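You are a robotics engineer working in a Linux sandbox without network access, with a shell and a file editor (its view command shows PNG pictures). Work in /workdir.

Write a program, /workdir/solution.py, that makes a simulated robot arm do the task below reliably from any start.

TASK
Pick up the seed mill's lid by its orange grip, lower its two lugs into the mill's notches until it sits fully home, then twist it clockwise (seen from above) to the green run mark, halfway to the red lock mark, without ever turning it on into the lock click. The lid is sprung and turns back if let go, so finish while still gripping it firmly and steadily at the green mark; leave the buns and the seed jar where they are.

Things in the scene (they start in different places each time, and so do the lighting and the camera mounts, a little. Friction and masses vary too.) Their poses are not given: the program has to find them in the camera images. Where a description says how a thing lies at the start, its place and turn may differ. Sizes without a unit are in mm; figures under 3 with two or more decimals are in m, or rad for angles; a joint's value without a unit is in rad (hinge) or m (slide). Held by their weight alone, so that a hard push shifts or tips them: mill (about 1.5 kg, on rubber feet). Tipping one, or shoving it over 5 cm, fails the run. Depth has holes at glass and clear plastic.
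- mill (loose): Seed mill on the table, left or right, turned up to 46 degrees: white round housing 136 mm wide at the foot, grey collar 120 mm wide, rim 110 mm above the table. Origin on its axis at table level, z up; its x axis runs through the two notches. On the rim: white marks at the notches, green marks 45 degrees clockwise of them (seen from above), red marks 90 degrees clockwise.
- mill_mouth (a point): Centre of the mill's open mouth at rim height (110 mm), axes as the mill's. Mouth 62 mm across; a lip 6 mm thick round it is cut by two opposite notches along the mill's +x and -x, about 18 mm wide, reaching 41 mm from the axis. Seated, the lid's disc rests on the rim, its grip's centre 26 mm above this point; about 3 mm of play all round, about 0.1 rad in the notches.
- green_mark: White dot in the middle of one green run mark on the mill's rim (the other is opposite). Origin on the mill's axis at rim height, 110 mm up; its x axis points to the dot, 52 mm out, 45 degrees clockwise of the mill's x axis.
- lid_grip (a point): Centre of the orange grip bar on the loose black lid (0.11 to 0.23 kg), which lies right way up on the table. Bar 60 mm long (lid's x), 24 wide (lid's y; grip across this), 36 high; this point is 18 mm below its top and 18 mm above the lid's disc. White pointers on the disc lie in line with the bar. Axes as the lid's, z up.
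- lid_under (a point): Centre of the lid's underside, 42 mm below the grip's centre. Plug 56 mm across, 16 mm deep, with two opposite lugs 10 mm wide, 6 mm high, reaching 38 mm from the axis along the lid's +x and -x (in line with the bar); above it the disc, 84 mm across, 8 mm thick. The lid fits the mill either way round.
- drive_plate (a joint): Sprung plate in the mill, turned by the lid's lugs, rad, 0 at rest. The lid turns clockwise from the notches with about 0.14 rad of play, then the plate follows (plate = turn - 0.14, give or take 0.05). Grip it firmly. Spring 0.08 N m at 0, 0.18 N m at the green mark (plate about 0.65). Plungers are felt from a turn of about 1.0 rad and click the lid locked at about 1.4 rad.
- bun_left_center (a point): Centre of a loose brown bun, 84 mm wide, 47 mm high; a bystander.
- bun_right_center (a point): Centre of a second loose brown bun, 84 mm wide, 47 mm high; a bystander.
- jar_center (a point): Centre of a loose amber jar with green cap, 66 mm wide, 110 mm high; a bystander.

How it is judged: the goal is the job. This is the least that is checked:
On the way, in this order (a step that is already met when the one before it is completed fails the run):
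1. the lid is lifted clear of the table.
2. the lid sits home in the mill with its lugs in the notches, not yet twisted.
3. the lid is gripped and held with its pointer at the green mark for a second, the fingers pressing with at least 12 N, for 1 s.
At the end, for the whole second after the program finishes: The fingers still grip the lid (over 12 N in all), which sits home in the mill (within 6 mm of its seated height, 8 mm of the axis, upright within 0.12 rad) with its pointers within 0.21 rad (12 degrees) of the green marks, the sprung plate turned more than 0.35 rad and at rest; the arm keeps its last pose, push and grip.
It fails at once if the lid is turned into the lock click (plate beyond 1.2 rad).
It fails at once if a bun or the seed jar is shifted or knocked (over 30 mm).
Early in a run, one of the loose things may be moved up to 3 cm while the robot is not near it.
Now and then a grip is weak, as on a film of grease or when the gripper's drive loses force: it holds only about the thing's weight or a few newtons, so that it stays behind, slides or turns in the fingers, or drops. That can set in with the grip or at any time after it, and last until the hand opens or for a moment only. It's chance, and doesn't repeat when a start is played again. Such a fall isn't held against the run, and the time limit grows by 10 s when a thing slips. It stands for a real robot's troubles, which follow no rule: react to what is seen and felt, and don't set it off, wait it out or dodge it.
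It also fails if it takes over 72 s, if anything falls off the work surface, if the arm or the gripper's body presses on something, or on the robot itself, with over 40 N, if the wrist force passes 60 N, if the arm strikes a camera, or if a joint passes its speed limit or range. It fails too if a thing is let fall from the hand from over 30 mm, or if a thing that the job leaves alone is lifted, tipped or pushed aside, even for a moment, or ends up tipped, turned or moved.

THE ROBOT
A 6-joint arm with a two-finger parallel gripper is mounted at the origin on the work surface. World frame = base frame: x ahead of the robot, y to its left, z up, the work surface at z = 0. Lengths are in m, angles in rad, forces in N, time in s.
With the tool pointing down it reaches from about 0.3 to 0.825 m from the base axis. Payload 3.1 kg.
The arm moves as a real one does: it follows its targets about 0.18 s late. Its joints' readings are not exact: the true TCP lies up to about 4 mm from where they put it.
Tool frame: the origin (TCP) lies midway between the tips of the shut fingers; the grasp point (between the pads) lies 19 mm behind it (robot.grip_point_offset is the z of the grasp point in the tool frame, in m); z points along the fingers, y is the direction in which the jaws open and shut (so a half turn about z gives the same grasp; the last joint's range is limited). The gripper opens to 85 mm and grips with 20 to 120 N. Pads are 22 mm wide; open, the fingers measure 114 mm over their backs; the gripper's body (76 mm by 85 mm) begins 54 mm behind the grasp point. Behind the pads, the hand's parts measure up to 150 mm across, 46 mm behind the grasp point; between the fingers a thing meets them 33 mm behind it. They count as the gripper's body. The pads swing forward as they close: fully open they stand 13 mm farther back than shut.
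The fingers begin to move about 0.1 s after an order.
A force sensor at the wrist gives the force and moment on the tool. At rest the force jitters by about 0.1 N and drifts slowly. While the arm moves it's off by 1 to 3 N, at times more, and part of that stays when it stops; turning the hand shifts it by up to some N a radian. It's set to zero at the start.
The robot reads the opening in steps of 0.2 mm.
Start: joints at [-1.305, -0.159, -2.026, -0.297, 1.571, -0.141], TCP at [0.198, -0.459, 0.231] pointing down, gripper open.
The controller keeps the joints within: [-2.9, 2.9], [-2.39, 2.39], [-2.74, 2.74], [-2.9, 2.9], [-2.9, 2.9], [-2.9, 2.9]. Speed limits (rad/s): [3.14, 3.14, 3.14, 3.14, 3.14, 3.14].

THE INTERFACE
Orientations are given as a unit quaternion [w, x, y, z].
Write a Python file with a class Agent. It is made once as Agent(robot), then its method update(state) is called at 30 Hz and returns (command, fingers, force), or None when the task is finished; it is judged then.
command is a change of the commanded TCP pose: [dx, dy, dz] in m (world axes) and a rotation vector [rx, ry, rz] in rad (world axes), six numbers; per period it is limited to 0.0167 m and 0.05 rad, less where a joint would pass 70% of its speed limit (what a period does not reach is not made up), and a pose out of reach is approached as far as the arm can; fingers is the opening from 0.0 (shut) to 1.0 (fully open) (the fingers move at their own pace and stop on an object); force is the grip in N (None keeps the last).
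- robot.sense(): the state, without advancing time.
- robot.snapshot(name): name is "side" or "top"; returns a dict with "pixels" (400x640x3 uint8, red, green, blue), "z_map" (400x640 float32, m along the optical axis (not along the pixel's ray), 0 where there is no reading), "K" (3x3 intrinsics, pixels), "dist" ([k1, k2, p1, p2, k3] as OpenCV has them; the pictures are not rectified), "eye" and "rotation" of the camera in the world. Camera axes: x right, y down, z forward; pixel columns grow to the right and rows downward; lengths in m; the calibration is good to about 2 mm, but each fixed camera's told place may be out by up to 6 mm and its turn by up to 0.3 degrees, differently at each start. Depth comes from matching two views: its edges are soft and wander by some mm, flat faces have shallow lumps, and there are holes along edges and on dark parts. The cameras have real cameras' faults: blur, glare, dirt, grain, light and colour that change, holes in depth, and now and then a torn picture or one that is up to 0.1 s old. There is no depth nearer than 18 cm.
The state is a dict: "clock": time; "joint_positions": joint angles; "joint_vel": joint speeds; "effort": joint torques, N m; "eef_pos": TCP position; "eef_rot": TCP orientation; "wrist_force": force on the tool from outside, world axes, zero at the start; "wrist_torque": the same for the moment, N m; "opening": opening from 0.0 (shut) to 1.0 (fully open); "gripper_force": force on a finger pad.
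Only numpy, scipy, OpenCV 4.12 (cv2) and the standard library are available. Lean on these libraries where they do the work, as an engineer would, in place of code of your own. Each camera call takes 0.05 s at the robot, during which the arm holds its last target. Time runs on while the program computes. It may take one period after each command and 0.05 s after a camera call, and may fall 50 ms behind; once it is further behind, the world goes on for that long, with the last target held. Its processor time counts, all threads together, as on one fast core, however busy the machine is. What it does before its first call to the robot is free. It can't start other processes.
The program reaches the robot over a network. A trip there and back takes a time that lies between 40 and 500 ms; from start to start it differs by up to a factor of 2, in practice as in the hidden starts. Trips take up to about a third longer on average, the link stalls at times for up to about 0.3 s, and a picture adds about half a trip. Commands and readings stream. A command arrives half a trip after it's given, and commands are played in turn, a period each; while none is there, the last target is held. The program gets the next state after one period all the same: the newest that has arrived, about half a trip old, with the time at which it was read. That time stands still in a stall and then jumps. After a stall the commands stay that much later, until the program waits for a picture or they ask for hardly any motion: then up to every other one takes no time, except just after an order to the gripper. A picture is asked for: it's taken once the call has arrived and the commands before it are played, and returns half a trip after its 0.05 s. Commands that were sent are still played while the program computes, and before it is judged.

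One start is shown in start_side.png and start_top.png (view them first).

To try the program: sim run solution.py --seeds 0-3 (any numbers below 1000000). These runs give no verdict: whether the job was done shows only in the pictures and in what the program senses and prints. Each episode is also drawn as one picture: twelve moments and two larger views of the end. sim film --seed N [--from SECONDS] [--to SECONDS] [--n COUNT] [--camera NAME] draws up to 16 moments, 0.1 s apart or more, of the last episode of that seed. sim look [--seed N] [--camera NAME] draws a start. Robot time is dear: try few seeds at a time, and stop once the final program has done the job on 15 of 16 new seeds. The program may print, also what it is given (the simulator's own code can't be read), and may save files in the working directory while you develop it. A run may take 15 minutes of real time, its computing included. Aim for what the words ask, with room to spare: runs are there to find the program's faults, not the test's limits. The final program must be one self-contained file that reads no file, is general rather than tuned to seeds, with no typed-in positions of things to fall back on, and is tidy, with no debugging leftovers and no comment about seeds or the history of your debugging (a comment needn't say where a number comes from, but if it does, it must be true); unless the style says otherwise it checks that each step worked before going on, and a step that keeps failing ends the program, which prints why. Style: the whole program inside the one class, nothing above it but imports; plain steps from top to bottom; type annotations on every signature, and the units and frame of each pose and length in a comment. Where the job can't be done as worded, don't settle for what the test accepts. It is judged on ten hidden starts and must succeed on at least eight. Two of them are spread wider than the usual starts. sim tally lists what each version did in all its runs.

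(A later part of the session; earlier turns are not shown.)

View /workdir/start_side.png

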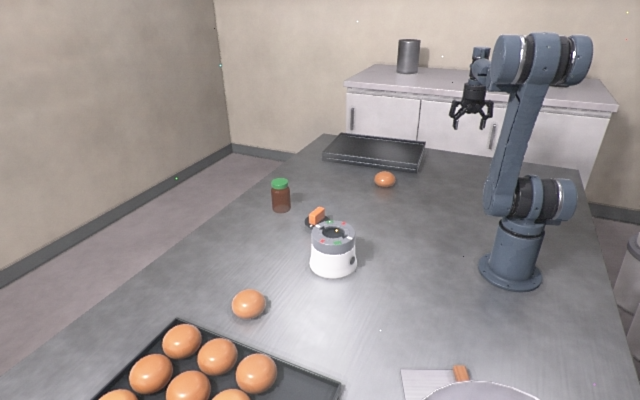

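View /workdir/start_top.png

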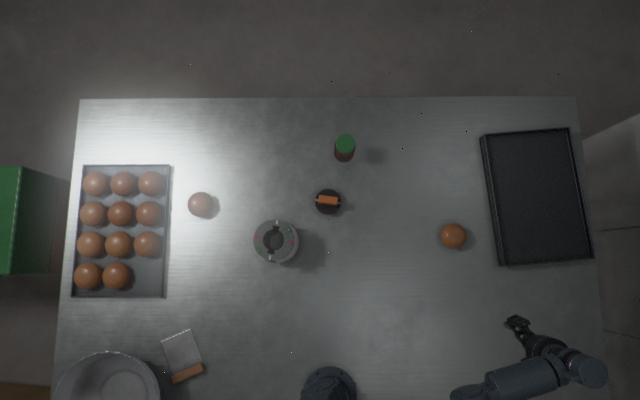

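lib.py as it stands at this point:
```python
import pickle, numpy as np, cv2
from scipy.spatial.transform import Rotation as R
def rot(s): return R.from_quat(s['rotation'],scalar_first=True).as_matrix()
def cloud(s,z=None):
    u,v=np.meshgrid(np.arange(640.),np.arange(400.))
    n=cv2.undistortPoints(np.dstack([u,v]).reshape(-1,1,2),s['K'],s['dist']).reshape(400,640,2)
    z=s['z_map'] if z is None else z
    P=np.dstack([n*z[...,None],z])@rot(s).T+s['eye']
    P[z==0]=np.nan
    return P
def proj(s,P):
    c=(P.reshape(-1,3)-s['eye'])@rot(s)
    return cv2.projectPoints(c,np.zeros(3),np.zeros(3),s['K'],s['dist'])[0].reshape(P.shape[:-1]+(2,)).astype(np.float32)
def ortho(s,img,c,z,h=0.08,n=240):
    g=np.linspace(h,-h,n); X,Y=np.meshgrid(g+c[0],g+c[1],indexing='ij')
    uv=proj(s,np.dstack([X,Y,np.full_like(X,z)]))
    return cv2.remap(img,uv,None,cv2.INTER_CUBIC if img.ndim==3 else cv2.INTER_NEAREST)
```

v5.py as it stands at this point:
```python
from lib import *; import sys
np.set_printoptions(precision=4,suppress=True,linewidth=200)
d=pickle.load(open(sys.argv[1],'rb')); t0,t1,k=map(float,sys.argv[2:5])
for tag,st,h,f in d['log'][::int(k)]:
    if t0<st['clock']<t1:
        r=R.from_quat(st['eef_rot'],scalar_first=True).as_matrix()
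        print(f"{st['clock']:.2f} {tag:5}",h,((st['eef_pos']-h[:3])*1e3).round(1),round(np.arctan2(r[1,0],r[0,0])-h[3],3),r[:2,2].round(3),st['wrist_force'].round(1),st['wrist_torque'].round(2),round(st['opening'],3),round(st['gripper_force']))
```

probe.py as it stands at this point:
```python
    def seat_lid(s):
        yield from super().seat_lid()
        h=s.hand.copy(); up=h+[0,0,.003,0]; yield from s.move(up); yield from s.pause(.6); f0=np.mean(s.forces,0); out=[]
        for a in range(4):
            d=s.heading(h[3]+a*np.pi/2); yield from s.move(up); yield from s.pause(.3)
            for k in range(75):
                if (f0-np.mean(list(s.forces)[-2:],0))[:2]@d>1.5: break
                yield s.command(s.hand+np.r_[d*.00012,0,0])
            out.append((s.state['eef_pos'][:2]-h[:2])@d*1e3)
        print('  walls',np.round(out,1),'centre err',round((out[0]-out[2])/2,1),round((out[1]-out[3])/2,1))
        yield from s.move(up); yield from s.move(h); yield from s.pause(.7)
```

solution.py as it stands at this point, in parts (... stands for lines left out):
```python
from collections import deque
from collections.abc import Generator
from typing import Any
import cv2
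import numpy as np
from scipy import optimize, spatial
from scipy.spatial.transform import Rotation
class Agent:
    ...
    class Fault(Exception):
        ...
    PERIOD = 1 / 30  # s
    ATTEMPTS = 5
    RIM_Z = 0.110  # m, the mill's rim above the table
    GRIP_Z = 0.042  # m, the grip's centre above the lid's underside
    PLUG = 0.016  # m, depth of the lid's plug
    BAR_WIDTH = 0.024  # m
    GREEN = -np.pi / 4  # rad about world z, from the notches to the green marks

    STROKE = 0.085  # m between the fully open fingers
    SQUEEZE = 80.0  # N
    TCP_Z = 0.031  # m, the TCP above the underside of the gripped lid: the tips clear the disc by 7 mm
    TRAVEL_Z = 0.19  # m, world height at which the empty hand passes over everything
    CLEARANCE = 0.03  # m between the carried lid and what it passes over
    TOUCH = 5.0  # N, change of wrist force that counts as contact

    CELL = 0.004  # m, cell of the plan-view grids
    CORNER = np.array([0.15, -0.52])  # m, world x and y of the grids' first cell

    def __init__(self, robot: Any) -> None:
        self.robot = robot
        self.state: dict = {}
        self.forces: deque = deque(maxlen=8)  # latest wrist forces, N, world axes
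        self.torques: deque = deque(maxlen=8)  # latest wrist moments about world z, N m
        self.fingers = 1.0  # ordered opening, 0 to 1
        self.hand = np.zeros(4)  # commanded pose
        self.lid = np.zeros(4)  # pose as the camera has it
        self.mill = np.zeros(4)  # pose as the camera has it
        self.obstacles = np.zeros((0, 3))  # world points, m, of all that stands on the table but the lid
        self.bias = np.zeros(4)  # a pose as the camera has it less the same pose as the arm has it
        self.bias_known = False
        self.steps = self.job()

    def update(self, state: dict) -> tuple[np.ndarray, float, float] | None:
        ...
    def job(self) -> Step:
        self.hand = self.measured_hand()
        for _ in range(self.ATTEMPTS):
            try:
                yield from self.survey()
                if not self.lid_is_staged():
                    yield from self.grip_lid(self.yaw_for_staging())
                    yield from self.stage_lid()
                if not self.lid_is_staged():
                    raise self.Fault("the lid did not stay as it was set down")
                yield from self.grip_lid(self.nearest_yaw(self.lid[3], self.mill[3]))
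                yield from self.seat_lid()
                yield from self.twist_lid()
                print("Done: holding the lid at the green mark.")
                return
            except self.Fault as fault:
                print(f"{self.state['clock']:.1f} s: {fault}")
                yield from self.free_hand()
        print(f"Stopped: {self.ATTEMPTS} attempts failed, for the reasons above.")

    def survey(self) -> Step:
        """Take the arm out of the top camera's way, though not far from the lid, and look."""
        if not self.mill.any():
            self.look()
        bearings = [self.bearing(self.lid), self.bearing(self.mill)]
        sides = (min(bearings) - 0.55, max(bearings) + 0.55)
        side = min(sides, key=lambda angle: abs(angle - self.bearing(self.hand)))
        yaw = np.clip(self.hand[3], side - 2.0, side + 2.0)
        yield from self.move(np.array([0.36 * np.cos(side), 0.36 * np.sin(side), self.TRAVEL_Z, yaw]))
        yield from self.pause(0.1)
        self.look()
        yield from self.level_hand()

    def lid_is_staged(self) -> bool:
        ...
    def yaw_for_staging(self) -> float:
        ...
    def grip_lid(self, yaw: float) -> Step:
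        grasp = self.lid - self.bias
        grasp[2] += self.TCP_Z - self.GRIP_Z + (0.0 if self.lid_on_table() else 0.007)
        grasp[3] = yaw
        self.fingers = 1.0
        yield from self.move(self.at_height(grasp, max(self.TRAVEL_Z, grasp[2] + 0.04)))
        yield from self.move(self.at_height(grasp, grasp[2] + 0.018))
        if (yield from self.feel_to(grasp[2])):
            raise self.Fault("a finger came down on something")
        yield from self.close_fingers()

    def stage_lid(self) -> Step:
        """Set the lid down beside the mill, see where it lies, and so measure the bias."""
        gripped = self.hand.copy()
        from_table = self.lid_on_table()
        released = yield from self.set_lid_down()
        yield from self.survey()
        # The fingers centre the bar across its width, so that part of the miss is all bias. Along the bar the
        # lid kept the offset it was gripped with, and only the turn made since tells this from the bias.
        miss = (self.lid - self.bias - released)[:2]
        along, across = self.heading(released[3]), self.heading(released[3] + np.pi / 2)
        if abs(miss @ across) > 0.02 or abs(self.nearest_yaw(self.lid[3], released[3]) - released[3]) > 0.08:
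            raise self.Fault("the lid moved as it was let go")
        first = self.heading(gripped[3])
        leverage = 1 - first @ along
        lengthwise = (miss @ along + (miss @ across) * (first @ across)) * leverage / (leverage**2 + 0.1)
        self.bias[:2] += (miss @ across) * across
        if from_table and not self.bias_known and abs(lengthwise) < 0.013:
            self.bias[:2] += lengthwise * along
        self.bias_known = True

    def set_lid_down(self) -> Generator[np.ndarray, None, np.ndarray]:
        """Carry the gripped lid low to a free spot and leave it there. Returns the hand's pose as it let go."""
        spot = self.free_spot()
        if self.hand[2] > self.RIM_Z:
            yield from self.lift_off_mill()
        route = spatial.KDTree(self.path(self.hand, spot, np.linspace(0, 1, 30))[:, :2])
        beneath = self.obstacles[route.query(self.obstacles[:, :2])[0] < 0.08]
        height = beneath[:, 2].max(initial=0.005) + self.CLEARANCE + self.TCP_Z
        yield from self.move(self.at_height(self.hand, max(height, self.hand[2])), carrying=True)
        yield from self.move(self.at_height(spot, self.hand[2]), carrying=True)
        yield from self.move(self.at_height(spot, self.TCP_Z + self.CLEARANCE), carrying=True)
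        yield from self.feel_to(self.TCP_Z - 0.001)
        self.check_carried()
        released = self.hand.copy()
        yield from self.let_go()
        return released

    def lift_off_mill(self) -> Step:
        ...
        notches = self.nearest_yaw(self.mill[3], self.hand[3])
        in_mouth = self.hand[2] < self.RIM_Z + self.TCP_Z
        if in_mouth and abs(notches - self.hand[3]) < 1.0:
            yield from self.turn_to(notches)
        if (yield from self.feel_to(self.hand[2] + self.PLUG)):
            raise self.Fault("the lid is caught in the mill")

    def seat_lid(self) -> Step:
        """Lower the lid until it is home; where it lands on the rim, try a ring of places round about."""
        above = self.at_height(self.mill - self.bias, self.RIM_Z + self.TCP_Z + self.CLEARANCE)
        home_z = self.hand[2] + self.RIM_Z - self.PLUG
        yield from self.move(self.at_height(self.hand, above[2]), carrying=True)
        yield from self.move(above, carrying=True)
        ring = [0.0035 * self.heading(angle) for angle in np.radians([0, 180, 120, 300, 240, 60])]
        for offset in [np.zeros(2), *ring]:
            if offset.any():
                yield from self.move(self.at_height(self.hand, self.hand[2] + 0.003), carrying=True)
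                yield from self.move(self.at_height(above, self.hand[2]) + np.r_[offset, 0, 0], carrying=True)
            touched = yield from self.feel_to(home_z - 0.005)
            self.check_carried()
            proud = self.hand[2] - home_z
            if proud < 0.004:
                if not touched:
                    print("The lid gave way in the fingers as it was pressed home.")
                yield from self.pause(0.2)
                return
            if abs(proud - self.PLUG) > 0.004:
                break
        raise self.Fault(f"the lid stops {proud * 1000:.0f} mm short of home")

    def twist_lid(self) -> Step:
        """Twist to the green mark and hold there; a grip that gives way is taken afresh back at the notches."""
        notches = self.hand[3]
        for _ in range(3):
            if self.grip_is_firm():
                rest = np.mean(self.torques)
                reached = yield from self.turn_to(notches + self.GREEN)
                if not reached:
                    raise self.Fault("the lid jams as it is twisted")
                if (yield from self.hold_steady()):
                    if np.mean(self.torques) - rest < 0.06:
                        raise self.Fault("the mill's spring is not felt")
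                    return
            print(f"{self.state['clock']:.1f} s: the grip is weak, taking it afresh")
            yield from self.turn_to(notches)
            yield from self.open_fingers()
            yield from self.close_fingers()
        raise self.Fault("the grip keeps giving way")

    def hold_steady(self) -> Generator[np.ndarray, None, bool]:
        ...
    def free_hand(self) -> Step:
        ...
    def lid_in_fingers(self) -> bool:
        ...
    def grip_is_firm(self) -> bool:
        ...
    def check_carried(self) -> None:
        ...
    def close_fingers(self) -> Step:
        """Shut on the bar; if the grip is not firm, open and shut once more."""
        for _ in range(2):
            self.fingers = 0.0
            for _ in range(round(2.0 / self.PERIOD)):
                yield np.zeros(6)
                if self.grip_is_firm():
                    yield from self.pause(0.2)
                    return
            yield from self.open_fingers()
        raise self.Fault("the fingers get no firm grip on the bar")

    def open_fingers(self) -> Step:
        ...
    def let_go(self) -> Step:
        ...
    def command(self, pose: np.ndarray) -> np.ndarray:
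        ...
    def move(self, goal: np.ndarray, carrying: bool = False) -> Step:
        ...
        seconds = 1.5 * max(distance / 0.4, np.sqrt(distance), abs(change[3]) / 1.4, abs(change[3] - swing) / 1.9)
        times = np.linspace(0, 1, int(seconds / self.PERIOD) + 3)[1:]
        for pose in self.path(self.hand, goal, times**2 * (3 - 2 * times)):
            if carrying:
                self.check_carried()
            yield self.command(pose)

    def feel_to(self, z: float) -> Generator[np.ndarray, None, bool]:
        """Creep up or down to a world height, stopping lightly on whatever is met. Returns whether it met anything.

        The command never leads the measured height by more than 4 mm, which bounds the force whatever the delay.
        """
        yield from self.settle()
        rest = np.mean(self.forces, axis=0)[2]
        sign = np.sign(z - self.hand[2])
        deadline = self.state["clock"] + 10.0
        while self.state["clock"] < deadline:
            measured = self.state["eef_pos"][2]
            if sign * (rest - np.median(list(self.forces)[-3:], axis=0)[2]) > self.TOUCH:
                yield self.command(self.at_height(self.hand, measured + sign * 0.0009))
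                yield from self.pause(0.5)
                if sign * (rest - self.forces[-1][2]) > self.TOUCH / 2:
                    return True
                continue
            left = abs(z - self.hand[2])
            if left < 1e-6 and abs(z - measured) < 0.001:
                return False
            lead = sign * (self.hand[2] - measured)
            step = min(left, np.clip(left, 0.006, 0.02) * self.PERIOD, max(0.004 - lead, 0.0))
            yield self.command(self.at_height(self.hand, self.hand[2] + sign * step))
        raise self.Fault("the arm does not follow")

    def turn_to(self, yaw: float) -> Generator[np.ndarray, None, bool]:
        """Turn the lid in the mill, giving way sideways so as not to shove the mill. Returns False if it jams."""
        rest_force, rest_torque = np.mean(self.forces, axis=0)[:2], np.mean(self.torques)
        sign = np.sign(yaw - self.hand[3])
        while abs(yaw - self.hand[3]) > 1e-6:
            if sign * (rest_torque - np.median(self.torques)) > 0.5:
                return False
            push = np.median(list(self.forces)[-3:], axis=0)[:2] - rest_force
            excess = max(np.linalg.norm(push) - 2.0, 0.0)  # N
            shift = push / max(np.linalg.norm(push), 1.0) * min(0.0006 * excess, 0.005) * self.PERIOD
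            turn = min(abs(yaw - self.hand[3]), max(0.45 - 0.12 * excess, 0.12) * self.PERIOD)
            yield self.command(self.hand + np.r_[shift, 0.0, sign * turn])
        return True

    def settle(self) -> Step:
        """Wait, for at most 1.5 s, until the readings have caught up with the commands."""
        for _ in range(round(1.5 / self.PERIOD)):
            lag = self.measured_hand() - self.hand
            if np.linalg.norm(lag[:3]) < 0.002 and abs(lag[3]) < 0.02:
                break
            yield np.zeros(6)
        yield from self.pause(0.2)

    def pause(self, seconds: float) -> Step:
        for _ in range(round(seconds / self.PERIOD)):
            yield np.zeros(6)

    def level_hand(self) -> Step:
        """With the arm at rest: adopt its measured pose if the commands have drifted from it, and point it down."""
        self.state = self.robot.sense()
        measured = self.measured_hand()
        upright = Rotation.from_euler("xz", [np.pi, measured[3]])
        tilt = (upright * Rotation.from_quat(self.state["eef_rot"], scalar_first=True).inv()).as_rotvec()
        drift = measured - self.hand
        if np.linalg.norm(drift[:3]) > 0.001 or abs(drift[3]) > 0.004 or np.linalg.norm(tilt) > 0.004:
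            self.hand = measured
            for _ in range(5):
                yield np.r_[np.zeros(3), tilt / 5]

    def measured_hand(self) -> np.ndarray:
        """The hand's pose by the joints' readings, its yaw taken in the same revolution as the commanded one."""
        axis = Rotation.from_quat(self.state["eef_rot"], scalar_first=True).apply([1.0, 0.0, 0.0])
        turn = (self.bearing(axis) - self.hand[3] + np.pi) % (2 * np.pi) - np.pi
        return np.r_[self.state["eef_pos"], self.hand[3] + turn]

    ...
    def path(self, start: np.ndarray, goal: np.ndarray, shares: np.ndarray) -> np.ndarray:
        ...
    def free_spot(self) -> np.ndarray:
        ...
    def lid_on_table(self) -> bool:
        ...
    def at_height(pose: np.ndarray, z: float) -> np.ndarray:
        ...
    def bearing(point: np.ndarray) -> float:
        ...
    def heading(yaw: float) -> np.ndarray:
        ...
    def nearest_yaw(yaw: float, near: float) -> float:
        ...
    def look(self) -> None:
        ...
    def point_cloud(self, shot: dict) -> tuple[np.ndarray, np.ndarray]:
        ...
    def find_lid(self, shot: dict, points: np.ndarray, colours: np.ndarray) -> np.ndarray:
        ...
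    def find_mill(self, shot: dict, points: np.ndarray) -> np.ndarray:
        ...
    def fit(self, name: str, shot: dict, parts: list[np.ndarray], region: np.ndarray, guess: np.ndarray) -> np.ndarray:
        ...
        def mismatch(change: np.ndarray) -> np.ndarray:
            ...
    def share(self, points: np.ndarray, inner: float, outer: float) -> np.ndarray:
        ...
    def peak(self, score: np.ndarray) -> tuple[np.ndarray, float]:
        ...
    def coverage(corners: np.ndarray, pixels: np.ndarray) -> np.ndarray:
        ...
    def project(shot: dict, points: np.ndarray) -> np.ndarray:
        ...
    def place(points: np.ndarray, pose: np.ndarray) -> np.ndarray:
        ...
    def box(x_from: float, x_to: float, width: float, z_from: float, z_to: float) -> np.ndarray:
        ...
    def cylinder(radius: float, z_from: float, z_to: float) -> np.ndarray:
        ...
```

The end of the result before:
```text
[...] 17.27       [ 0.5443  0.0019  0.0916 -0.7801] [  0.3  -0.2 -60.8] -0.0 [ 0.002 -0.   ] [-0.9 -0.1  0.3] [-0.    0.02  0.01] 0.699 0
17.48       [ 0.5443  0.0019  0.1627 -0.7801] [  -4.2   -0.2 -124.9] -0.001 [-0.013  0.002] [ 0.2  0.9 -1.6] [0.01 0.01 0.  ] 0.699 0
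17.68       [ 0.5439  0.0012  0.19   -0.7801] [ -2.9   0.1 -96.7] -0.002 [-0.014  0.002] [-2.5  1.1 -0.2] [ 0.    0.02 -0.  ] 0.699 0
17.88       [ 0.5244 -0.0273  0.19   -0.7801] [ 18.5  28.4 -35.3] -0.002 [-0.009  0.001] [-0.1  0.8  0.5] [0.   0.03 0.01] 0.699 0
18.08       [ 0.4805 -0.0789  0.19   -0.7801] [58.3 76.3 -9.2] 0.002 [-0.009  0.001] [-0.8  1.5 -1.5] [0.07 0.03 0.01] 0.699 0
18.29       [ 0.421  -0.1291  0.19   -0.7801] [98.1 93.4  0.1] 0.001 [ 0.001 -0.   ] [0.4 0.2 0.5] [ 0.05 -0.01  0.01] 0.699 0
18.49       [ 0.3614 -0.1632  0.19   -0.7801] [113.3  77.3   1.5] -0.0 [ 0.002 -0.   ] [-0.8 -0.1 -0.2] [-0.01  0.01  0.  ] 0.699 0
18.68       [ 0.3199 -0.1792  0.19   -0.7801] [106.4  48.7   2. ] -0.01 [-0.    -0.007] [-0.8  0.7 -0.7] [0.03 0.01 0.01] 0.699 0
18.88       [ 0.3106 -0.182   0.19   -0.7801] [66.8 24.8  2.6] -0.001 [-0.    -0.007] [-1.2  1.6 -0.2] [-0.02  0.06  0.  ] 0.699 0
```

```bash
cd /workdir; cat > v6.py <<'E'
from lib import *; import sys
from solution import Agent
np.set_printoptions(precision=4,suppress=True,linewidth=200)
rows=[]
for f in sys.argv[1:]:
    d=pickle.load(open(f,'rb')); row=[]
    for i in (3,6):
        it=iter(d['shots'][i:])
        class Rb: snapshot=staticmethod(lambda n:next(it))
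        a=Agent(Rb); a.look(); s=d['shots'][i]
        img=np.mean([x['pixels'] for x in d['shots'][i:i+3]],0).astype(np.uint8)[:,:,::-1].copy()
        o=ortho(s,img,a.lid,.06,.06,400)
        for yaw,c in((a.lid[3],(0,255,0)),)+(((a.mill[3],(255,0,0)),) if i==6 else ()):
            P=a.place(np.array([[.03,.012,0],[.03,-.012,0],[-.03,-.012,0],[-.03,.012,0]]),np.r_[0,0,0,yaw])
            cv2.polylines(o,[np.round((199.5-P[:,[1,0]]/.06*199.5)*16).astype(np.int32)],True,c,1,cv2.LINE_AA,4)
        row.append(o)
    e=d['end']; o=ortho(e,e['pixels'][:,:,::-1].copy(),d['mill'],.113,.09,400); row.append(o)
    rows.append(np.hstack(row))
    L=d['log']; 
    for j in range(1,len(L)):
        if L[j][3]!=L[j-1][3]:
            st=L[j][1]; r=R.from_quat(st['eef_rot'],scalar_first=True).as_matrix(); print(round(st['clock'],1),L[j][3],L[j][2],st['eef_pos'],round(np.arctan2(r[1,0],r[0,0]),3))
cv2.imwrite('pics/o.png',np.vstack(rows))
E
python3 v6.py data/r180047.pkl data/r180061.pkl data/r180049.pkl
```

View /workdir/pics/o.png

```text
8.5 0.0 [ 0.5329  0.0106  0.031  -2.3537] [0.5328 0.0106 0.032 ] -2.354
16.6 0.7 [ 0.5443  0.0019  0.0306 -0.7801] [0.5452 0.0016 0.0315] -0.781
20.1 1.0 [ 0.3106 -0.1827  0.19   -0.7826] [ 0.3102 -0.1825  0.19  ] -0.782
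25.7 0.0 [ 0.5385  0.0077  0.031  -0.7503] [0.5389 0.0084 0.0319] -0.748
9.5 0.0 [ 0.5908  0.2322  0.031  -1.689 ] [0.5905 0.2323 0.032 ] -1.69
18.7 0.7 [0.4922 0.0263 0.0307 0.7197] [0.4932 0.0259 0.0316] 0.719
21.4 1.0 [0.2173 0.2873 0.19   0.7197] [0.2518 0.2782 0.193 ] 0.724
28.1 0.0 [0.5173 0.0482 0.031  0.6844] [0.517  0.0481 0.0319] 0.684
8.4 0.0 [ 0.6407 -0.1376  0.031  -0.0814] [ 0.6404 -0.1379  0.0319] -0.082
15.7 0.7 [ 0.6201  0.0285  0.0307 -0.6524] [0.6208 0.0281 0.0316] -0.653
18.6 1.0 [ 0.261  -0.2484  0.19   -0.6523] [ 0.3023 -0.2466  0.194 ] -0.664
25.3 0.0 [ 0.6167  0.0311  0.031  -0.6217] [0.6163 0.0308 0.032 ] -0.623
```

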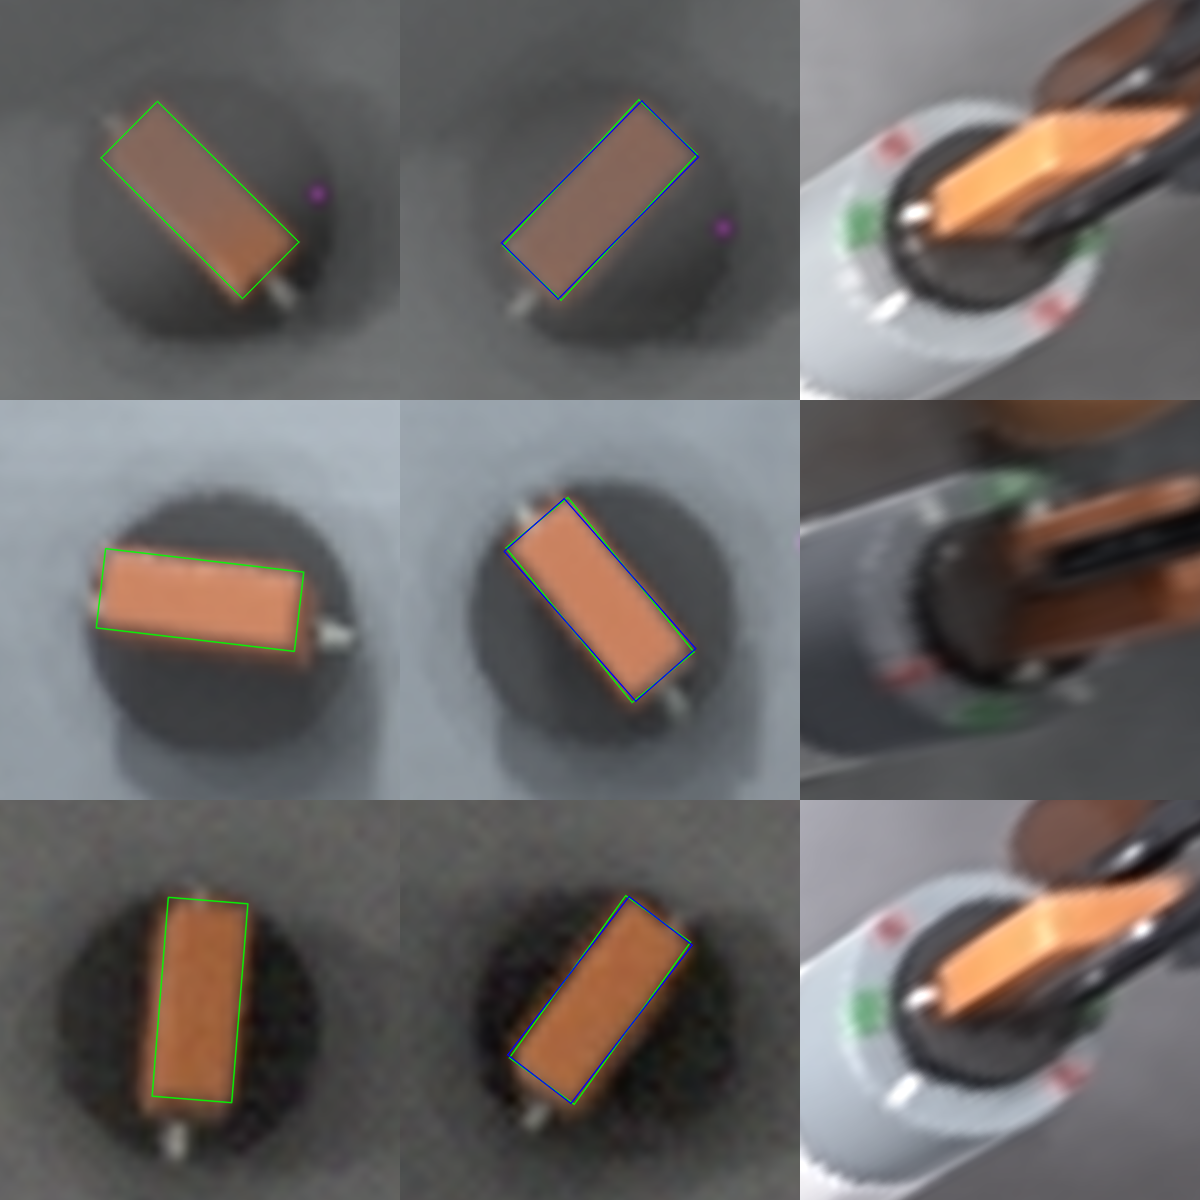

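```bash
cd /workdir; cat > ed.py <<'E'
import re
s=open('solution.py').read()
def rep(a,b):
    global s
    assert s.count(a)==1,(s.count(a),a); s=s.replace(a,b)
def meth(name,new):
    global s
    m=re.search(r'    def '+name+r'\(.*?(?=\n    (def |@|# ---))',s,re.S); s=s[:m.start()]+new.lstrip('\n')+s[m.end():]
E
cat > e1.py <<'E'
exec(open('ed.py').read())
rep('''    TOUCH = 5.0  # N, change of wrist force that counts as contact
''','''    TOUCH = 6.0  # N, change of wrist force that counts as contact while the arm moves
    START = np.array([0.198, -0.459, 0.231, -1.164])  # the hand's commanded pose at the start
''')
rep("self.hand = np.zeros(4)  # commanded pose","self.hand = self.START.copy()  # commanded pose")
rep("        self.hand = self.measured_hand()\n        for _","        for _")
rep("CLEARANCE = 0.03 ","CLEARANCE = 0.025 ")
rep('''        yield from self.move(self.at_height(grasp, grasp[2] + 0.018))
        if (yield from self.feel_to(grasp[2])):
            raise self.Fault("a finger came down on something")
''','''        if self.lid_is_staged():
            yield from self.move(grasp)
            yield from self.settle()
        else:
            yield from self.move(self.at_height(grasp, grasp[2] + 0.018))
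            if (yield from self.feel_to(grasp[2])):
                raise self.Fault("a finger came down on something")
''')
rep('''        yield from self.feel_to(self.TCP_Z - 0.001)
        self.check_carried()
        released = self.hand.copy()
''','''        yield from self.feel_to(self.TCP_Z - 0.0005)
        self.check_carried()
        released = self.measured_hand()
''')
rep("gripped = self.hand.copy()","gripped = self.measured_hand()")
meth('seat_lid','''
    def seat_lid(self) -> Step:
        """Lower the lid until it is home; where it lands on the rim, try a ring of places round about."""
        along = self.heading(self.hand[3])
        off_centre = (self.measured_hand() - self.lid + self.bias)[:2] @ along  # m, of the hand on the bar
        rim_z = self.hand[2] + self.RIM_Z  # the hand's height with the plug resting on the rim
        home_z = rim_z - self.PLUG
        above = self.at_height(self.mill - self.bias, rim_z + self.CLEARANCE)
        above[:2] += off_centre * self.heading(above[3])
        yield from self.move(self.at_height(self.hand, above[2]), carrying=True)
        yield from self.move(above, carrying=True)
        ring = [0.004 * self.heading(above[3] + angle) for angle in np.radians([90, 270, 30, 210, 150, 330])]
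        for offset in [np.zeros(2), *ring]:
            if offset.any():
                yield from self.move(self.at_height(self.hand, rim_z + 0.007), carrying=True)
                yield from self.move(self.at_height(above, self.hand[2]) + np.r_[offset, 0, 0], carrying=True)
            stopped = (yield from self.feel_to(rim_z - 0.003)) or (yield from self.feel_to(home_z + 0.0005))
            self.check_carried()
            proud = self.hand[2] - home_z
            if proud < 0.003:
                if not stopped:
                    yield from self.press_lightly()
                return
            if abs(proud - self.PLUG) > 0.004:
                break
        raise self.Fault(f"the lid stops {proud * 1000:.0f} mm short of home")

    def press_lightly(self) -> Step:
        """Ease down, by at most 3 mm, until the lid's disc bears on the rim."""
        rest = np.median(self.forces, axis=0)[2]
        for z in np.linspace(self.hand[2], self.hand[2] - 0.003, round(2.0 / self.PERIOD)):
            if np.median(list(self.forces)[-3:], axis=0)[2] - rest > 1.2:
                break
            yield self.command(self.at_height(self.hand, z))
        yield from self.pause(0.4)
        self.check_carried()
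''')
meth('feel_to','''
    def feel_to(self, z: float) -> Generator[np.ndarray, None, bool]:
        """Creep up or down to a world height, stopping on whatever is met. Returns whether it met anything.

        The command never leads the measured height by more than 6 mm, which bounds the force whatever the delay.
        """
        yield from self.settle()
        rest = np.median(self.forces, axis=0)[2]
        sign = np.sign(z - self.hand[2])
        start = under_way = self.state["clock"]
        while self.state["clock"] - start < 10.0:
            measured = self.state["eef_pos"][2]
            if sign * (rest - np.median(list(self.forces)[-3:], axis=0)[2]) > self.TOUCH:
                yield self.command(self.at_height(self.hand, measured + sign * 0.001))
                yield from self.pause(0.5)
                if sign * (rest - self.forces[-1][2]) > self.TOUCH / 2:
                    return True
                continue
            left = abs(z - self.hand[2])
            if left > 1e-6:
                under_way = self.state["clock"]
            elif abs(z - measured) < 0.001 or self.state["clock"] - under_way > 0.6:
                return False
            step = min(left, 0.03 * self.PERIOD, max(0.006 - sign * (self.hand[2] - measured), 0.0))
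            yield self.command(self.at_height(self.hand, self.hand[2] + sign * step))
        raise self.Fault("the arm does not follow")
''')
rep("np.median(self.torques)) > 0.5:","np.median(self.torques)) > 0.6:")
rep("< 0.002 and abs(lag[3]) < 0.02","< 0.003 and abs(lag[3]) < 0.03")
rep("        yield from self.pause(0.2)\n\n    def pause","        yield from self.pause(0.15)\n\n    def pause")
meth('level_hand','''
    def level_hand(self) -> Step:
        """With the arm at rest: if it is not where it was sent, adopt its measured pose and point it down."""
        self.state = self.robot.sense()
        measured = self.measured_hand()
        upright = Rotation.from_euler("xz", [np.pi, measured[3]])
        tilt = (upright * Rotation.from_quat(self.state["eef_rot"], scalar_first=True).inv()).as_rotvec()
        drift = measured - self.hand
        if np.linalg.norm(drift[:3]) > 0.003 or abs(drift[3]) > 0.015 or np.linalg.norm(tilt) > 0.015:
            self.hand = measured
            for _ in range(5):
                yield np.r_[np.zeros(3), tilt / 5]
''')
open('solution.py','w').write(s)
E
python3 e1.py
cat >> devtail.py <<'E'
    def level_hand(s):
        h=s.hand.copy(); yield from super().level_hand()
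        if (h!=s.hand).any(): print('  ADOPTED',s.hand-h)
    def press_lightly(s):
        yield from super().press_lightly(); print('  press',round(s.hand[2],4),s.forces[-1].round(1),(s.measured_hand()-s.hand)*1e3)
E
cat > probe.py <<'E'
    def press_lightly(s):
        h=s.hand.copy(); up=h+[0,0,.002,0]; yield from s.move(up); yield from s.pause(.5); f0=np.mean(s.forces,0); out=[]
        for a in range(4):
            d=s.heading(h[3]+a*np.pi/2); yield from s.move(up); yield from s.pause(.3)
            for k in range(60):
                if k>12 and (f0-np.mean(list(s.forces)[-2:],0))[:2]@d>1.2: break
                yield s.command(s.hand+np.r_[d*.00016,0,0])
            out.append((s.state['eef_pos'][:2]-h[:2])@d*1e3)
        print('  walls',np.round(out,1),'centre err',round((out[0]-out[2])/2,1),round((out[1]-out[3])/2,1))
        yield from s.move(up); yield from s.move(h); yield from s.pause(.7)
        yield from Base.press_lightly(s); print('  press',round(s.hand[2],4),s.forces[-1].round(1))
E
cat solution.py devtail.py probe.py > dev.py && sim run dev.py --seeds 3-6
```

```text
seed 3: ran (53.85 s, 0.74 s of it while the program computed)
  peaks (forces smoothed over 0.04 s; joint_speed as a share of its limit): {'wrist_N': 6.89, 'joint_speed': 0.35}
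  printed:
      0.0 look [0.5108 0.1182 0.042  0.6675] [ 0.5303 -0.1172  0.11    0.134 ]
      2.0 look [0.5108 0.1183 0.042  0.6685] [ 0.5303 -0.1172  0.11    0.1342]
      5.7-8.0 feel 0.0310 -> 0.0310 False [-0.9 -0.2 -0.2]
      10.0-13.0 feel 0.0305 -> 0.0305 False [-2.1  0.2  3.6]
      15.4 look [0.5165 0.06   0.042  0.0303] [ 0.5303 -0.1172  0.11    0.1343]
    16.8 s: the lid moved as it was let go
      17.4 look [0.5165 0.06   0.042  0.0305] [ 0.5303 -0.1173  0.11    0.1344]
      20.1-22.4 feel 0.0310 -> 0.0310 False [-0.9  0.2 -0.2]
      24.0-26.9 feel 0.0305 -> 0.0305 False [-1.6 -0.3  3.4]
      29.3 look [0.5304 0.0604 0.042  0.1368] [ 0.5303 -0.1172  0.11    0.1341]
      bias [ 0.2546 -2.0945]
      35.3-38.3 feel 0.1380 -> 0.1380 False [-0.8  0.1 -2.3]
      38.3-39.6 feel 0.1255 -> 0.1255 False [-0.7  0.4 -2. ]
      walls [1.3 3.5 2.5 2. ] centre err -0.6 0.7
      press 0.1241 [-1.4  0.2  6. ]
      50.2 turn True shift [0. 0.]
      hold True dF [ 0.7 -0.5  1.4] dT 0.393 open 0.265 84
    Done: holding the lid at the green mark.
    saved data/r183310.pkl
seed 4: ran (44.18 s, 0.42 s of it while the program computed)
  peaks (forces smoothed over 0.04 s; joint_speed as a share of its limit): {'wrist_N': 8.49, 'joint_speed': 0.46}
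  printed:
      0.0 look [ 0.5262 -0.1736  0.042  -1.2425] [ 0.5532  0.0953  0.11   -0.6753]
      1.8 look [ 0.5262 -0.1735  0.042  -1.2421] [ 0.5532  0.0953  0.11   -0.6758]
      6.6-8.8 feel 0.0310 -> 0.0310 False [1.9 1.1 0.1]
      13.0-16.3 feel 0.0305 -> 0.0307 True [-1.1  0.4  5.8]
      18.8 look [ 0.5315 -0.0899  0.042  -0.6724] [ 0.5532  0.0953  0.11   -0.6756]
      bias [ 4.5898 -4.0306]
      24.7-27.6 feel 0.1380 -> 0.1380 False [ 0.1 -0.5 -2. ]
      27.6-28.7 feel 0.1255 -> 0.1255 False [ 0.3 -0.7 -2. ]
      walls [0.9 1.3 3.3 3.1] centre err -1.2 -0.9
      press 0.1245 [-1.7 -1.   3.2]
      40.6 turn True shift [4.0341 1.4632]
      hold True dF [4.7 1.7 2.8] dT 0.49 open 0.265 83
    Done: holding the lid at the green mark.
    saved data/r182975.pkl
seed 5: ran (44.09 s, 0.42 s of it while the program computed)
  peaks (forces smoothed over 0.04 s; joint_speed as a share of its limit): {'wrist_N': 15.66, 'joint_speed': 0.57}
  printed:
      0.0 look [0.5113 0.291  0.042  1.1679] [ 0.4659 -0.1871  0.11   -0.3455]
      2.1 look [0.5113 0.291  0.042  1.1674] [ 0.4659 -0.1871  0.11   -0.3456]
      6.3-8.5 feel 0.0310 -> 0.0310 False [ 0.6  0.  -0.2]
      11.8-15.1 feel 0.0305 -> 0.0310 True [-2.7 -0.4  6.6]
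      17.8 look [ 0.5039 -0.0099  0.042  -0.3494] [ 0.4659 -0.1871  0.11   -0.3456]
      bias [3.3812 1.2743]
      24.2-27.5 feel 0.1380 -> 0.1380 False [-0.6 -0.5 -1.3]
      27.5-28.9 feel 0.1255 -> 0.1255 False [-0.6 -0.5 -1.3]
      walls [1.9 3.4 2.1 3.2] centre err -0.1 0.1
      press 0.1243 [-2.6 -0.1  6. ]
      40.5 turn True shift [1.9428 0.2839]
      hold True dF [ 3.6  0.4 11.2] dT 0.632 open 0.265 85
    Done: holding the lid at the green mark.
    saved data/r182993.pkl
seed 6: ran (42.82 s, 0.44 s of it while the program computed)
  peaks (forces smoothed over 0.04 s; joint_speed as a share of its limit): {'wrist_N': 10.85, 'joint_speed': 0.49}
  printed:
      0.0 look [ 0.5864 -0.24    0.042  -1.5035] [ 0.4551  0.1255  0.11   -0.1968]
      1.8 look [ 0.5864 -0.24    0.042  -1.5029] [ 0.4551  0.1255  0.11   -0.1978]
      6.6-8.8 feel 0.0310 -> 0.0310 False [-1.4 -2.1  0.3]
      12.2-15.2 feel 0.0305 -> 0.0305 False [-2.3  0.1  4.9]
      17.9 look [ 0.5109 -0.0429  0.042  -0.1764] [ 0.4551  0.1255  0.11   -0.196 ]
      bias [-4.9566  0.6935]
      24.3-27.2 feel 0.1380 -> 0.1380 False [-1.4 -0.3 -1.1]
      27.2-28.5 feel 0.1255 -> 0.1255 False [-1.3  0.2 -1. ]
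      walls [3.6 2.8 0.9 1. ] centre err 1.3 0.9
      press 0.1241 [-2.7 -0.7  6.2]
      39.4 turn True shift [ 0.155  -0.9947]
      hold True dF [-1.8 -2.2  3. ] dT 0.384 open 0.265 83
    Done: holding the lid at the green mark.
    saved data/r182892.pkl
seed 3 drawn, picture: /workdir/pics/film_16_3.png
seed 4 drawn, picture: /workdir/pics/film_16_4.png
seed 5 drawn, picture: /workdir/pics/film_16_5.png
seed 6 drawn, picture: /workdir/pics/film_16_6.png
4 run
```

```bash
cd /workdir; python3 v5.py data/r183310.pkl 7.8 14.2 3; python3 v5.py data/r182993.pkl 36.5 42 6; sim film --seed 3 --from 8 --to 14 --n 16
```

```text
7.93 feel  [0.5108 0.1183 0.031  0.6685] [-0.2 -0.1  1.4] 0.0 [-0.  0.] [-1.  -0.2  0.1] [0.01 0.02 0.  ] 1.001 0
8.03       [0.5108 0.1183 0.031  0.6685] [-0.2 -0.1  0.7] 0.0 [-0.  0.] [-0.9 -0.4 -0.1] [0.   0.01 0.  ] 1.001 0
8.13       [0.5108 0.1183 0.031  0.6685] [-0.2 -0.1  0.5] 0.0 [-0.  0.] [-0.9 -0.3 -0.1] [-0.    0.02  0.01] 1.001 0
8.23       [0.5108 0.1183 0.031  0.6685] [-0.1 -0.1  0.4] 0.0 [0. 0.] [-0.8 -0.2 -0.2] [ 0.01  0.02 -0.  ] 1.001 0
8.33       [0.5108 0.1183 0.031  0.6685] [-0.1 -0.1  0.4] 0.0 [0. 0.] [-0.7 -0.3 -0.2] [-0.    0.    0.01] 0.935 0
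8.43       [0.5108 0.1183 0.031  0.6685] [-0.1 -0.1  0.3] 0.0 [0. 0.] [-0.8 -0.3 -0.1] [0.   0.02 0.  ] 0.777 0
8.52       [0.5108 0.1183 0.031  0.6685] [-0.2  0.1  0.3] 0.0 [-0.     0.001] [-0.7  2.9  0.8] [ 0.38  0.17 -0.01] 0.633 1
8.62       [0.5108 0.1183 0.031  0.6685] [-0.2  0.1  0.3] 0.0 [-0.     0.001] [-1.2  0.5  0.4] [ 0.12  0.09 -0.  ] 0.438 0
8.73       [0.5108 0.1183 0.031  0.6685] [ 0.4 -0.1  0.9] -0.002 [0.002 0.   ] [ 0.6 -0.4 -0. ] [-0.02 -0.16 -0.01] 0.275 76
8.83       [0.5108 0.1183 0.031  0.6685] [ 0.3 -0.   0.8] -0.002 [0.002 0.   ] [-1.  -0.3  2.3] [0.02 0.11 0.01] 0.275 76
8.93       [0.5108 0.1183 0.032  0.6685] [ 0.3 -0.  -0.2] -0.002 [0.002 0.   ] [-0.7 -0.3  2.6] [-0.02  0.1   0.02] 0.275 76
9.03       [0.5108 0.1183 0.0435 0.6685] [  0.3  -0.  -11.7] -0.002 [0.002 0.   ] [-0.7 -0.2  2.4] [-0.01  0.1   0.01] 0.275 76
9.13       [0.5108 0.1183 0.0572 0.6685] [  0.3  -0.  -25.4] -0.002 [0.002 0.   ] [-0.6 -0.4  2.3] [-0.01  0.09  0.02] 0.275 76
9.23       [0.511  0.1178 0.061  0.6642] [  0.1   0.4 -29.2] 0.003 [0.002 0.   ] [-0.7 -0.3  2.4] [0.   0.09 0.01] 0.275 76
9.33       [0.5134 0.1121 0.061  0.6074] [ -4.6   5.7 -28.7] 0.06 [-0.007 -0.001] [-1.5 -1.1 -4.2] [-0.01  0.01 -0.  ] 0.275 76
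9.43       [0.5174 0.1015 0.061  0.5043] [-10.3  16.1 -20.3] 0.163 [-0.01  -0.001] [-1.4 -0.3 -1.7] [ 0.01 -0.04  0.  ] 0.275 76
9.53       [0.5221 0.0887 0.061  0.3803] [-15.7  28.9 -12.1] 0.287 [-0.011 -0.001] [-1.4 -0.5 -1.6] [0.01 0.01 0.  ] 0.275 76
9.62       [0.5263 0.0761 0.061  0.2604] [-18.   41.4  -6.3] 0.394 [-0.007  0.   ] [-1.4  2.  -1.5] [0.27 0.02 0.  ] 0.275 76
9.72       [0.5292 0.0666 0.061  0.17  ] [-18.1  45.5  -3.6] 0.429 [-0.005  0.   ] [-1.1  0.3 -2.2] [ 0.1   0.   -0.01] 0.275 76
9.82       [0.5303 0.0628 0.061  0.1342] [-16.   41.   -2.5] 0.384 [-0.005  0.   ] [-0.6  0.5 -2.2] [ 0.05  0.   -0.01] 0.275 76
9.93       [0.5303 0.0628 0.0578 0.1342] [-10.1  27.7   3.6] 0.256 [0.001 0.   ] [-1.5 -1.  -1.3] [-0.01 -0.02  0.02] 0.275 76
10.01 feel  [0.5303 0.0628 0.056  0.1342] [-6.9 19.   6.1] 0.174 [0.002 0.   ] [-0.8 -0.3 -3. ] [-0.01 -0.03  0.  ] 0.275 76
10.12 feel  [0.5303 0.0628 0.056  0.1342] [-3.5  7.6  6.2] 0.078 [0.002 0.   ] [-1.2  0.6 -2.6] [-0.01 -0.02  0.  ] 0.275 76
10.22 feel  [0.5303 0.0628 0.056  0.1342] [-1.7 -1.5  5.6] 0.024 [ 0.001 -0.001] [-0.3 -1.2 -1.8] [-0.01 -0.07  0.  ] 0.275 76
10.33 feel  [0.5303 0.0628 0.056  0.1342] [-2.4 -1.2  1.5] 0.007 [-0.005  0.   ] [-1.2 -0.1 -2.9] [ 0.04 -0.   -0.01] 0.275 76
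10.42 feel  [0.5303 0.0628 0.056  0.1342] [-1.7 -1.   0.6] 0.002 [-0.003  0.   ] [-1.  -0.3 -2.8] [ 0.01 -0.05 -0.02] 0.275 76
10.53 feel  [0.5303 0.0628 0.054  0.1342] [-0.8 -1.1  2.4] -0.0 [-0.002  0.   ] [-0.9  0.  -2.4] [-0.   -0.03 -0.01] 0.275 76
10.63 feel  [0.5303 0.0628 0.051  0.1342] [-0.5 -1.1  5.2] -0.001 [-0.001  0.   ] [-1.   0.1 -2.4] [ 0.   -0.03 -0.  ] 0.275 76
10.72 feel  [0.5303 0.0628 0.0502 0.1342] [-0.3 -1.1  6. ] -0.001 [-0.001  0.   ] [-0.6  0.  -2.7] [ 0.01 -0.01  0.  ] 0.275 76
10.83 feel  [0.5303 0.0628 0.0496 0.1342] [ 0.1 -1.1  6. ] -0.002 [0. 0.] [-1.   0.3 -2.2] [ 0.01 -0.    0.  ] 0.275 76
10.93 feel  [0.5303 0.0628 0.0481 0.1342] [ 0.6 -1.1  5.9] -0.002 [0.001 0.   ] [-0.7 -0.1 -2.1] [ 0.01 -0.01  0.01] 0.275 76
11.03 feel  [0.5303 0.0628 0.0465 0.1342] [ 0.9 -1.   6. ] -0.002 [0.002 0.   ] [-0.8 -0.1 -2.4] [-0.01 -0.02 -0.01] 0.275 76
11.08 feel  [0.5303 0.0628 0.0461 0.1342] [ 1.1 -0.7  6. ] -0.001 [0.002 0.   ] [-0.6  0.3 -2.7] [ 0.01 -0.01  0.  ] 0.275 76
11.23 feel  [0.5303 0.0628 0.0451 0.1342] [ 1.5 -0.3  6. ] -0.0 [0.003 0.   ] [-0.8 -0.1 -1.9] [ 0.01 -0.03 -0.01] 0.275 76
11.33 feel  [0.5303 0.0628 0.0439 0.1342] [ 1.7 -0.2  6. ] -0.0 [0.004 0.   ] [-0.8 -0.  -2.5] [0.01 0.   0.01] 0.275 76
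11.43 feel  [0.5303 0.0628 0.0428 0.1342] [ 1.6 -0.1  6. ] -0.0 [0.004 0.   ] [-0.6  0.1 -2.1] [ 0.01 -0.02 -0.  ] 0.275 76
11.53 feel  [0.5303 0.0628 0.0413 0.1342] [ 0.9 -0.1  6. ] 0.0 [0.002 0.   ] [-0.8  0.1 -2.4] [ 0.01 -0.01  0.  ] 0.275 76
11.62 feel  [0.5303 0.0628 0.0401 0.1342] [ 0.5 -0.1  6. ] 0.0 [0.001 0.   ] [-0.6 -0.  -2.3] [ 0.01 -0.03 -0.  ] 0.275 76
11.73 feel  [0.5303 0.0628 0.0385 0.1342] [ 0.2 -0.1  6. ] 0.0 [0.001 0.   ] [-0.6  0.2 -2.5] [-0.   -0.04 -0.  ] 0.275 76
11.83 feel  [0.5303 0.0628 0.0371 0.1342] [ 0.1 -0.1  6. ] 0.0 [0. 0.] [-0.7 -0.1 -2.6] [ 0.02 -0.02  0.  ] 0.275 76
11.92 feel  [0.5303 0.0628 0.0359 0.1342] [-0.  -0.1  6. ] 0.0 [0. 0.] [-0.3  0.  -2.2] [0. 0. 0.] 0.275 76
12.03 feel  [0.5303 0.0628 0.0343 0.1342] [-0.1 -0.1  6. ] 0.0 [0. 0.] [-0.5 -0.1 -2.5] [ 0.   -0.03  0.01] 0.275 76
12.12 feel  [0.5303 0.0628 0.0331 0.1342] [-0.1 -0.1  6. ] 0.0 [0. 0.] [-0.6  0.2 -2. ] [-0.   -0.02  0.01] 0.275 76
12.23 feel  [0.5303 0.0628 0.0316 0.1342] [-0.1 -0.1  6. ] 0.0 [0. 0.] [-0.9 -0.3 -2. ] [ 0.01 -0.02 -0.02] 0.275 76
12.32 feel  [0.5303 0.0628 0.0305 0.1342] [-0.1 -0.1  5.9] 0.0 [0. 0.] [-0.7  0.1 -2.3] [ 0.02 -0.03 -0.01] 0.275 76
12.43 feel  [0.5303 0.0628 0.0305 0.1342] [-0.1 -0.1  4.3] 0.0 [-0.  0.] [-0.7 -0.  -2.4] [-0.   -0.02  0.01] 0.275 76
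12.51 feel  [0.5303 0.0628 0.0305 0.1342] [-0.1 -0.1  3.2] 0.0 [0. 0.] [-0.8  0.1 -2.2] [-0.02 -0.02  0.01] 0.275 76
12.63 feel  [0.5303 0.0628 0.0305 0.1342] [-0.1 -0.1  1.7] 0.0 [-0.  0.] [-0.5 -0.  -2.3] [-0.01 -0.01 -0.  ] 0.275 76
12.73 feel  [0.5303 0.0628 0.0305 0.1342] [ 0.2 -0.1  1.3] 0.0 [0.001 0.   ] [-1.2  0.1  0.2] [-0.04  0.11 -0.01] 0.275 76
12.83 feel  [0.5303 0.0628 0.0305 0.1342] [ 0.5 -0.1  1.3] 0.0 [0.002 0.   ] [-1.7 -0.1  2.1] [-0.04  0.2  -0.  ] 0.275 76
12.91 feel  [0.5303 0.0628 0.0305 0.1342] [ 0.5 -0.1  1.3] 0.0 [ 0.002 -0.   ] [-1.8  0.4  3.1] [ 0.03  0.25 -0.  ] 0.275 76
12.99       [0.5303 0.0628 0.0305 0.1342] [ 0.6 -0.1  1.2] 0.0 [0.002 0.   ] [-2.1  0.2  4. ] [ 0.05  0.3  -0.  ] 0.275 76
13.12       [0.5303 0.0628 0.0305 0.1342] [ 0.6 -0.1  1.2] 0.0 [ 0.002 -0.   ] [-2.6  0.2  5.3] [ 0.03  0.35 -0.01] 0.275 77
13.22       [0.5303 0.0628 0.0305 0.1342] [ 0.6 -0.1  1.2] 0.0 [ 0.002 -0.   ] [-2.5 -0.   5.8] [0.03 0.36 0.  ] 0.275 77
13.33       [0.5303 0.0628 0.0305 0.1342] [-0.2 -0.3  0.2] 0.001 [-0.    -0.001] [-1.2 -0.5 -0.1] [-0.02  0.04  0.  ] 0.373 0
13.42       [0.5303 0.0628 0.0318 0.1342] [-0.3 -0.3 -1.3] 0.001 [-0.    -0.001] [-0.8 -0.1 -0.2] [0.   0.02 0.02] 0.519 0
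13.51       [0.5303 0.0628 0.0487 0.1342] [ -0.3  -0.3 -18.3] 0.001 [-0.    -0.001] [-0.6  0.  -0.2] [ 0.02  0.01 -0.01] 0.677 0
13.62       [0.5303 0.0628 0.0795 0.1342] [ -0.3  -0.3 -49.1] -0.0 [-0.    -0.001] [-0.7 -0.2 -0.3] [ 0.   -0.    0.02] 0.699 0
13.72       [0.5303 0.0628 0.1165 0.1342] [ -0.3  -0.3 -86.1] -0.0 [-0.    -0.001] [-0.7 -0.  -0.3] [0.01 0.01 0.01] 0.699 0
13.81       [0.5303 0.0628 0.1523 0.1342] [  -2.    -0.4 -121.6] -0.0 [-0.006 -0.   ] [-1.6 -0.7 -1.5] [-0.    0.05  0.01] 0.699 0
13.93       [0.5303 0.0628 0.1793 0.1342] [  -5.4   -1.1 -133. ] -0.002 [-0.016 -0.   ] [-1.9 -0.1 -2. ] [0.01 0.03 0.01] 0.699 0
14.03       [0.5303 0.0628 0.19   0.1342] [  -4.2   -1.  -116.1] -0.002 [-0.015 -0.   ] [-2.4  1.3  0. ] [-0.02 -0.   -0.01] 0.699 0
14.13       [0.5267 0.0683 0.19   0.1342] [  1.2  -6.5 -82.2] -0.002 [-0.012 -0.   ] [-2.7  1.1  0.2] [ 0.    0.01 -0.  ] 0.699 0
36.55       [ 0.4627 -0.1885  0.1255 -0.3456] [ 0.4 -1.6  1.7] -0.0 [ 0.001 -0.002] [-0.5 -0.8 -1.4] [-0.03  0.04  0.02] 0.265 82
36.73       [ 0.4627 -0.1885  0.1253 -0.3456] [ 0.8 -1.2  2. ] 0.0 [ 0.002 -0.002] [-0.5 -0.7 -1.3] [-0.03  0.05  0.03] 0.265 82
36.94       [ 0.4627 -0.1885  0.125  -0.3456] [ 0.1 -0.6  1.2] 0.0 [ 0.    -0.001] [-0.5 -0.9 -1.5] [-0.04  0.04  0.03] 0.265 82
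37.15       [ 0.4627 -0.1885  0.1247 -0.3456] [-0.  -0.5  1.3] 0.0 [ 0.    -0.001] [-0.6 -0.9 -1.5] [-0.04  0.02  0.03] 0.265 82
37.19       [ 0.4627 -0.1885  0.1244 -0.3456] [-0.  -0.5  1.6] 0.0 [ 0.    -0.001] [-0.7 -0.7 -1.2] [-0.04  0.06  0.03] 0.265 82
37.55       [ 0.4627 -0.1885  0.1243 -0.3456] [ 0.1 -0.5  1.4] 0.0 [ 0.001 -0.001] [-1.6 -1.   1.8] [0.06 0.3  0.06] 0.265 83
37.73       [ 0.4627 -0.1885  0.1243 -0.3456] [ 0.2 -0.5  1.3] 0.0 [ 0.001 -0.001] [-2.1 -0.6  4.4] [0.17 0.43 0.05] 0.265 83
37.92 turn  [ 0.4627 -0.1885  0.1243 -0.3906] [ 0.4 -0.5  1.3] 0.045 [ 0.002 -0.001] [-2.5 -0.   6.1] [0.26 0.56 0.06] 0.265 83
38.14 turn  [ 0.4627 -0.1885  0.1243 -0.4806] [ 0.4 -0.6  1.3] 0.133 [ 0.002 -0.001] [-2.1 -0.5  5.6] [0.17 0.45 0.09] 0.265 83
38.34 turn  [ 0.4627 -0.1885  0.1243 -0.5706] [ 0.4 -0.8  1.3] 0.173 [ 0.002 -0.002] [-0.7 -1.2  5.4] [0.12 0.35 0.08] 0.265 83
38.54 turn  [ 0.4627 -0.1885  0.1243 -0.6606] [ 0.4 -0.7  1.3] 0.183 [ 0.002 -0.002] [-0.9 -1.4  4.5] [0.1  0.15 0.16] 0.265 83
38.74 turn  [ 0.4629 -0.1885  0.1243 -0.7183] [ 0.6 -0.1  1.4] 0.155 [ 0.003 -0.   ] [1.6 0.3 3.8] [ 0.11 -0.22  0.18] 0.265 83
38.94 turn  [ 0.4631 -0.1884  0.1243 -0.7613] [ 0.5 -0.1  1.4] 0.119 [0.004 0.   ] [1.8 0.4 4.2] [ 0.17 -0.3   0.21] 0.265 83
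39.14 turn  [ 0.4634 -0.1884  0.1243 -0.7893] [ 0.3 -0.1  1.4] 0.084 [0.004 0.   ] [1.7 0.4 6.1] [ 0.17 -0.24  0.21] 0.265 83
39.34 turn  [ 0.4637 -0.1883  0.1243 -0.8286] [ 0.3 -0.   1.4] 0.079 [ 0.004 -0.   ] [1.3 0.6 7.4] [ 0.04 -0.1   0.23] 0.265 84
39.53 turn  [ 0.4639 -0.1883  0.1243 -0.8787] [ 0.2 -0.   1.4] 0.097 [ 0.004 -0.   ] [1.7 0.1 8.8] [-0.07 -0.06  0.24] 0.265 84
39.74 turn  [ 0.4641 -0.1882  0.1243 -0.9265] [ 0.1 -0.1  1.3] 0.106 [ 0.004 -0.001] [ 0.8 -0.3 10.2] [-0.11  0.05  0.24] 0.265 84
39.91 turn  [ 0.4642 -0.1882  0.1243 -0.9873] [ 0.  -0.1  1.3] 0.128 [ 0.004 -0.001] [ 0.9 -0.2 11.6] [-0.09  0.07  0.24] 0.265 84
40.13 turn  [ 0.4644 -0.1882  0.1243 -1.0456] [-0.  -0.   1.3] 0.131 [ 0.004 -0.001] [ 1.6  0.1 12.4] [-0.05  0.13  0.26] 0.265 84
40.31 turn  [ 0.4646 -0.1882  0.1243 -1.0958] [-0.1 -0.   1.3] 0.131 [ 0.004 -0.002] [ 1.4 -0.5 13. ] [-0.05  0.15  0.27] 0.265 84
40.54       [ 0.4647 -0.1882  0.1243 -1.131 ] [-0.1 -0.   1.3] 0.1 [ 0.004 -0.002] [ 1.5  0.3 14.6] [-0.03  0.16  0.29] 0.265 84
40.74       [ 0.4647 -0.1882  0.1243 -1.131 ] [-0.  -0.   1.3] 0.047 [ 0.004 -0.002] [ 1.3  0.1 15.1] [-0.02  0.16  0.3 ] 0.265 85
40.95       [ 0.4647 -0.1882  0.1243 -1.131 ] [0.  0.  1.3] 0.012 [ 0.004 -0.003] [ 1.3 -0.1 15.9] [-0.04  0.16  0.61] 0.265 85
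41.13       [ 0.4647 -0.1882  0.1243 -1.131 ] [0.  0.  1.3] 0.006 [ 0.004 -0.003] [ 1.4  0.  16. ] [-0.03  0.14  0.67] 0.265 85
41.34       [ 0.4647 -0.1882  0.1243 -1.131 ] [0.  0.  1.3] 0.006 [ 0.004 -0.003] [ 1.3 -0.2 15.9] [-0.04  0.12  0.67] 0.265 85
41.52       [ 0.4647 -0.1882  0.1243 -1.131 ] [0.  0.  1.3] 0.005 [ 0.004 -0.003] [ 1.4 -0.  15.7] [-0.04  0.12  0.69] 0.265 85
41.73       [ 0.4647 -0.1882  0.1243 -1.131 ] [0.  0.  1.3] 0.005 [ 0.004 -0.003] [ 1.3 -0.1 15.8] [-0.04  0.13  0.7 ] 0.265 85
41.91       [ 0.4647 -0.1882  0.1243 -1.131 ] [0.  0.  1.3] 0.005 [ 0.004 -0.003] [ 1.2  0.  15.8] [-0.03  0.11  0.68] 0.265 85
picture: /workdir/pics/part_0_3.png
```

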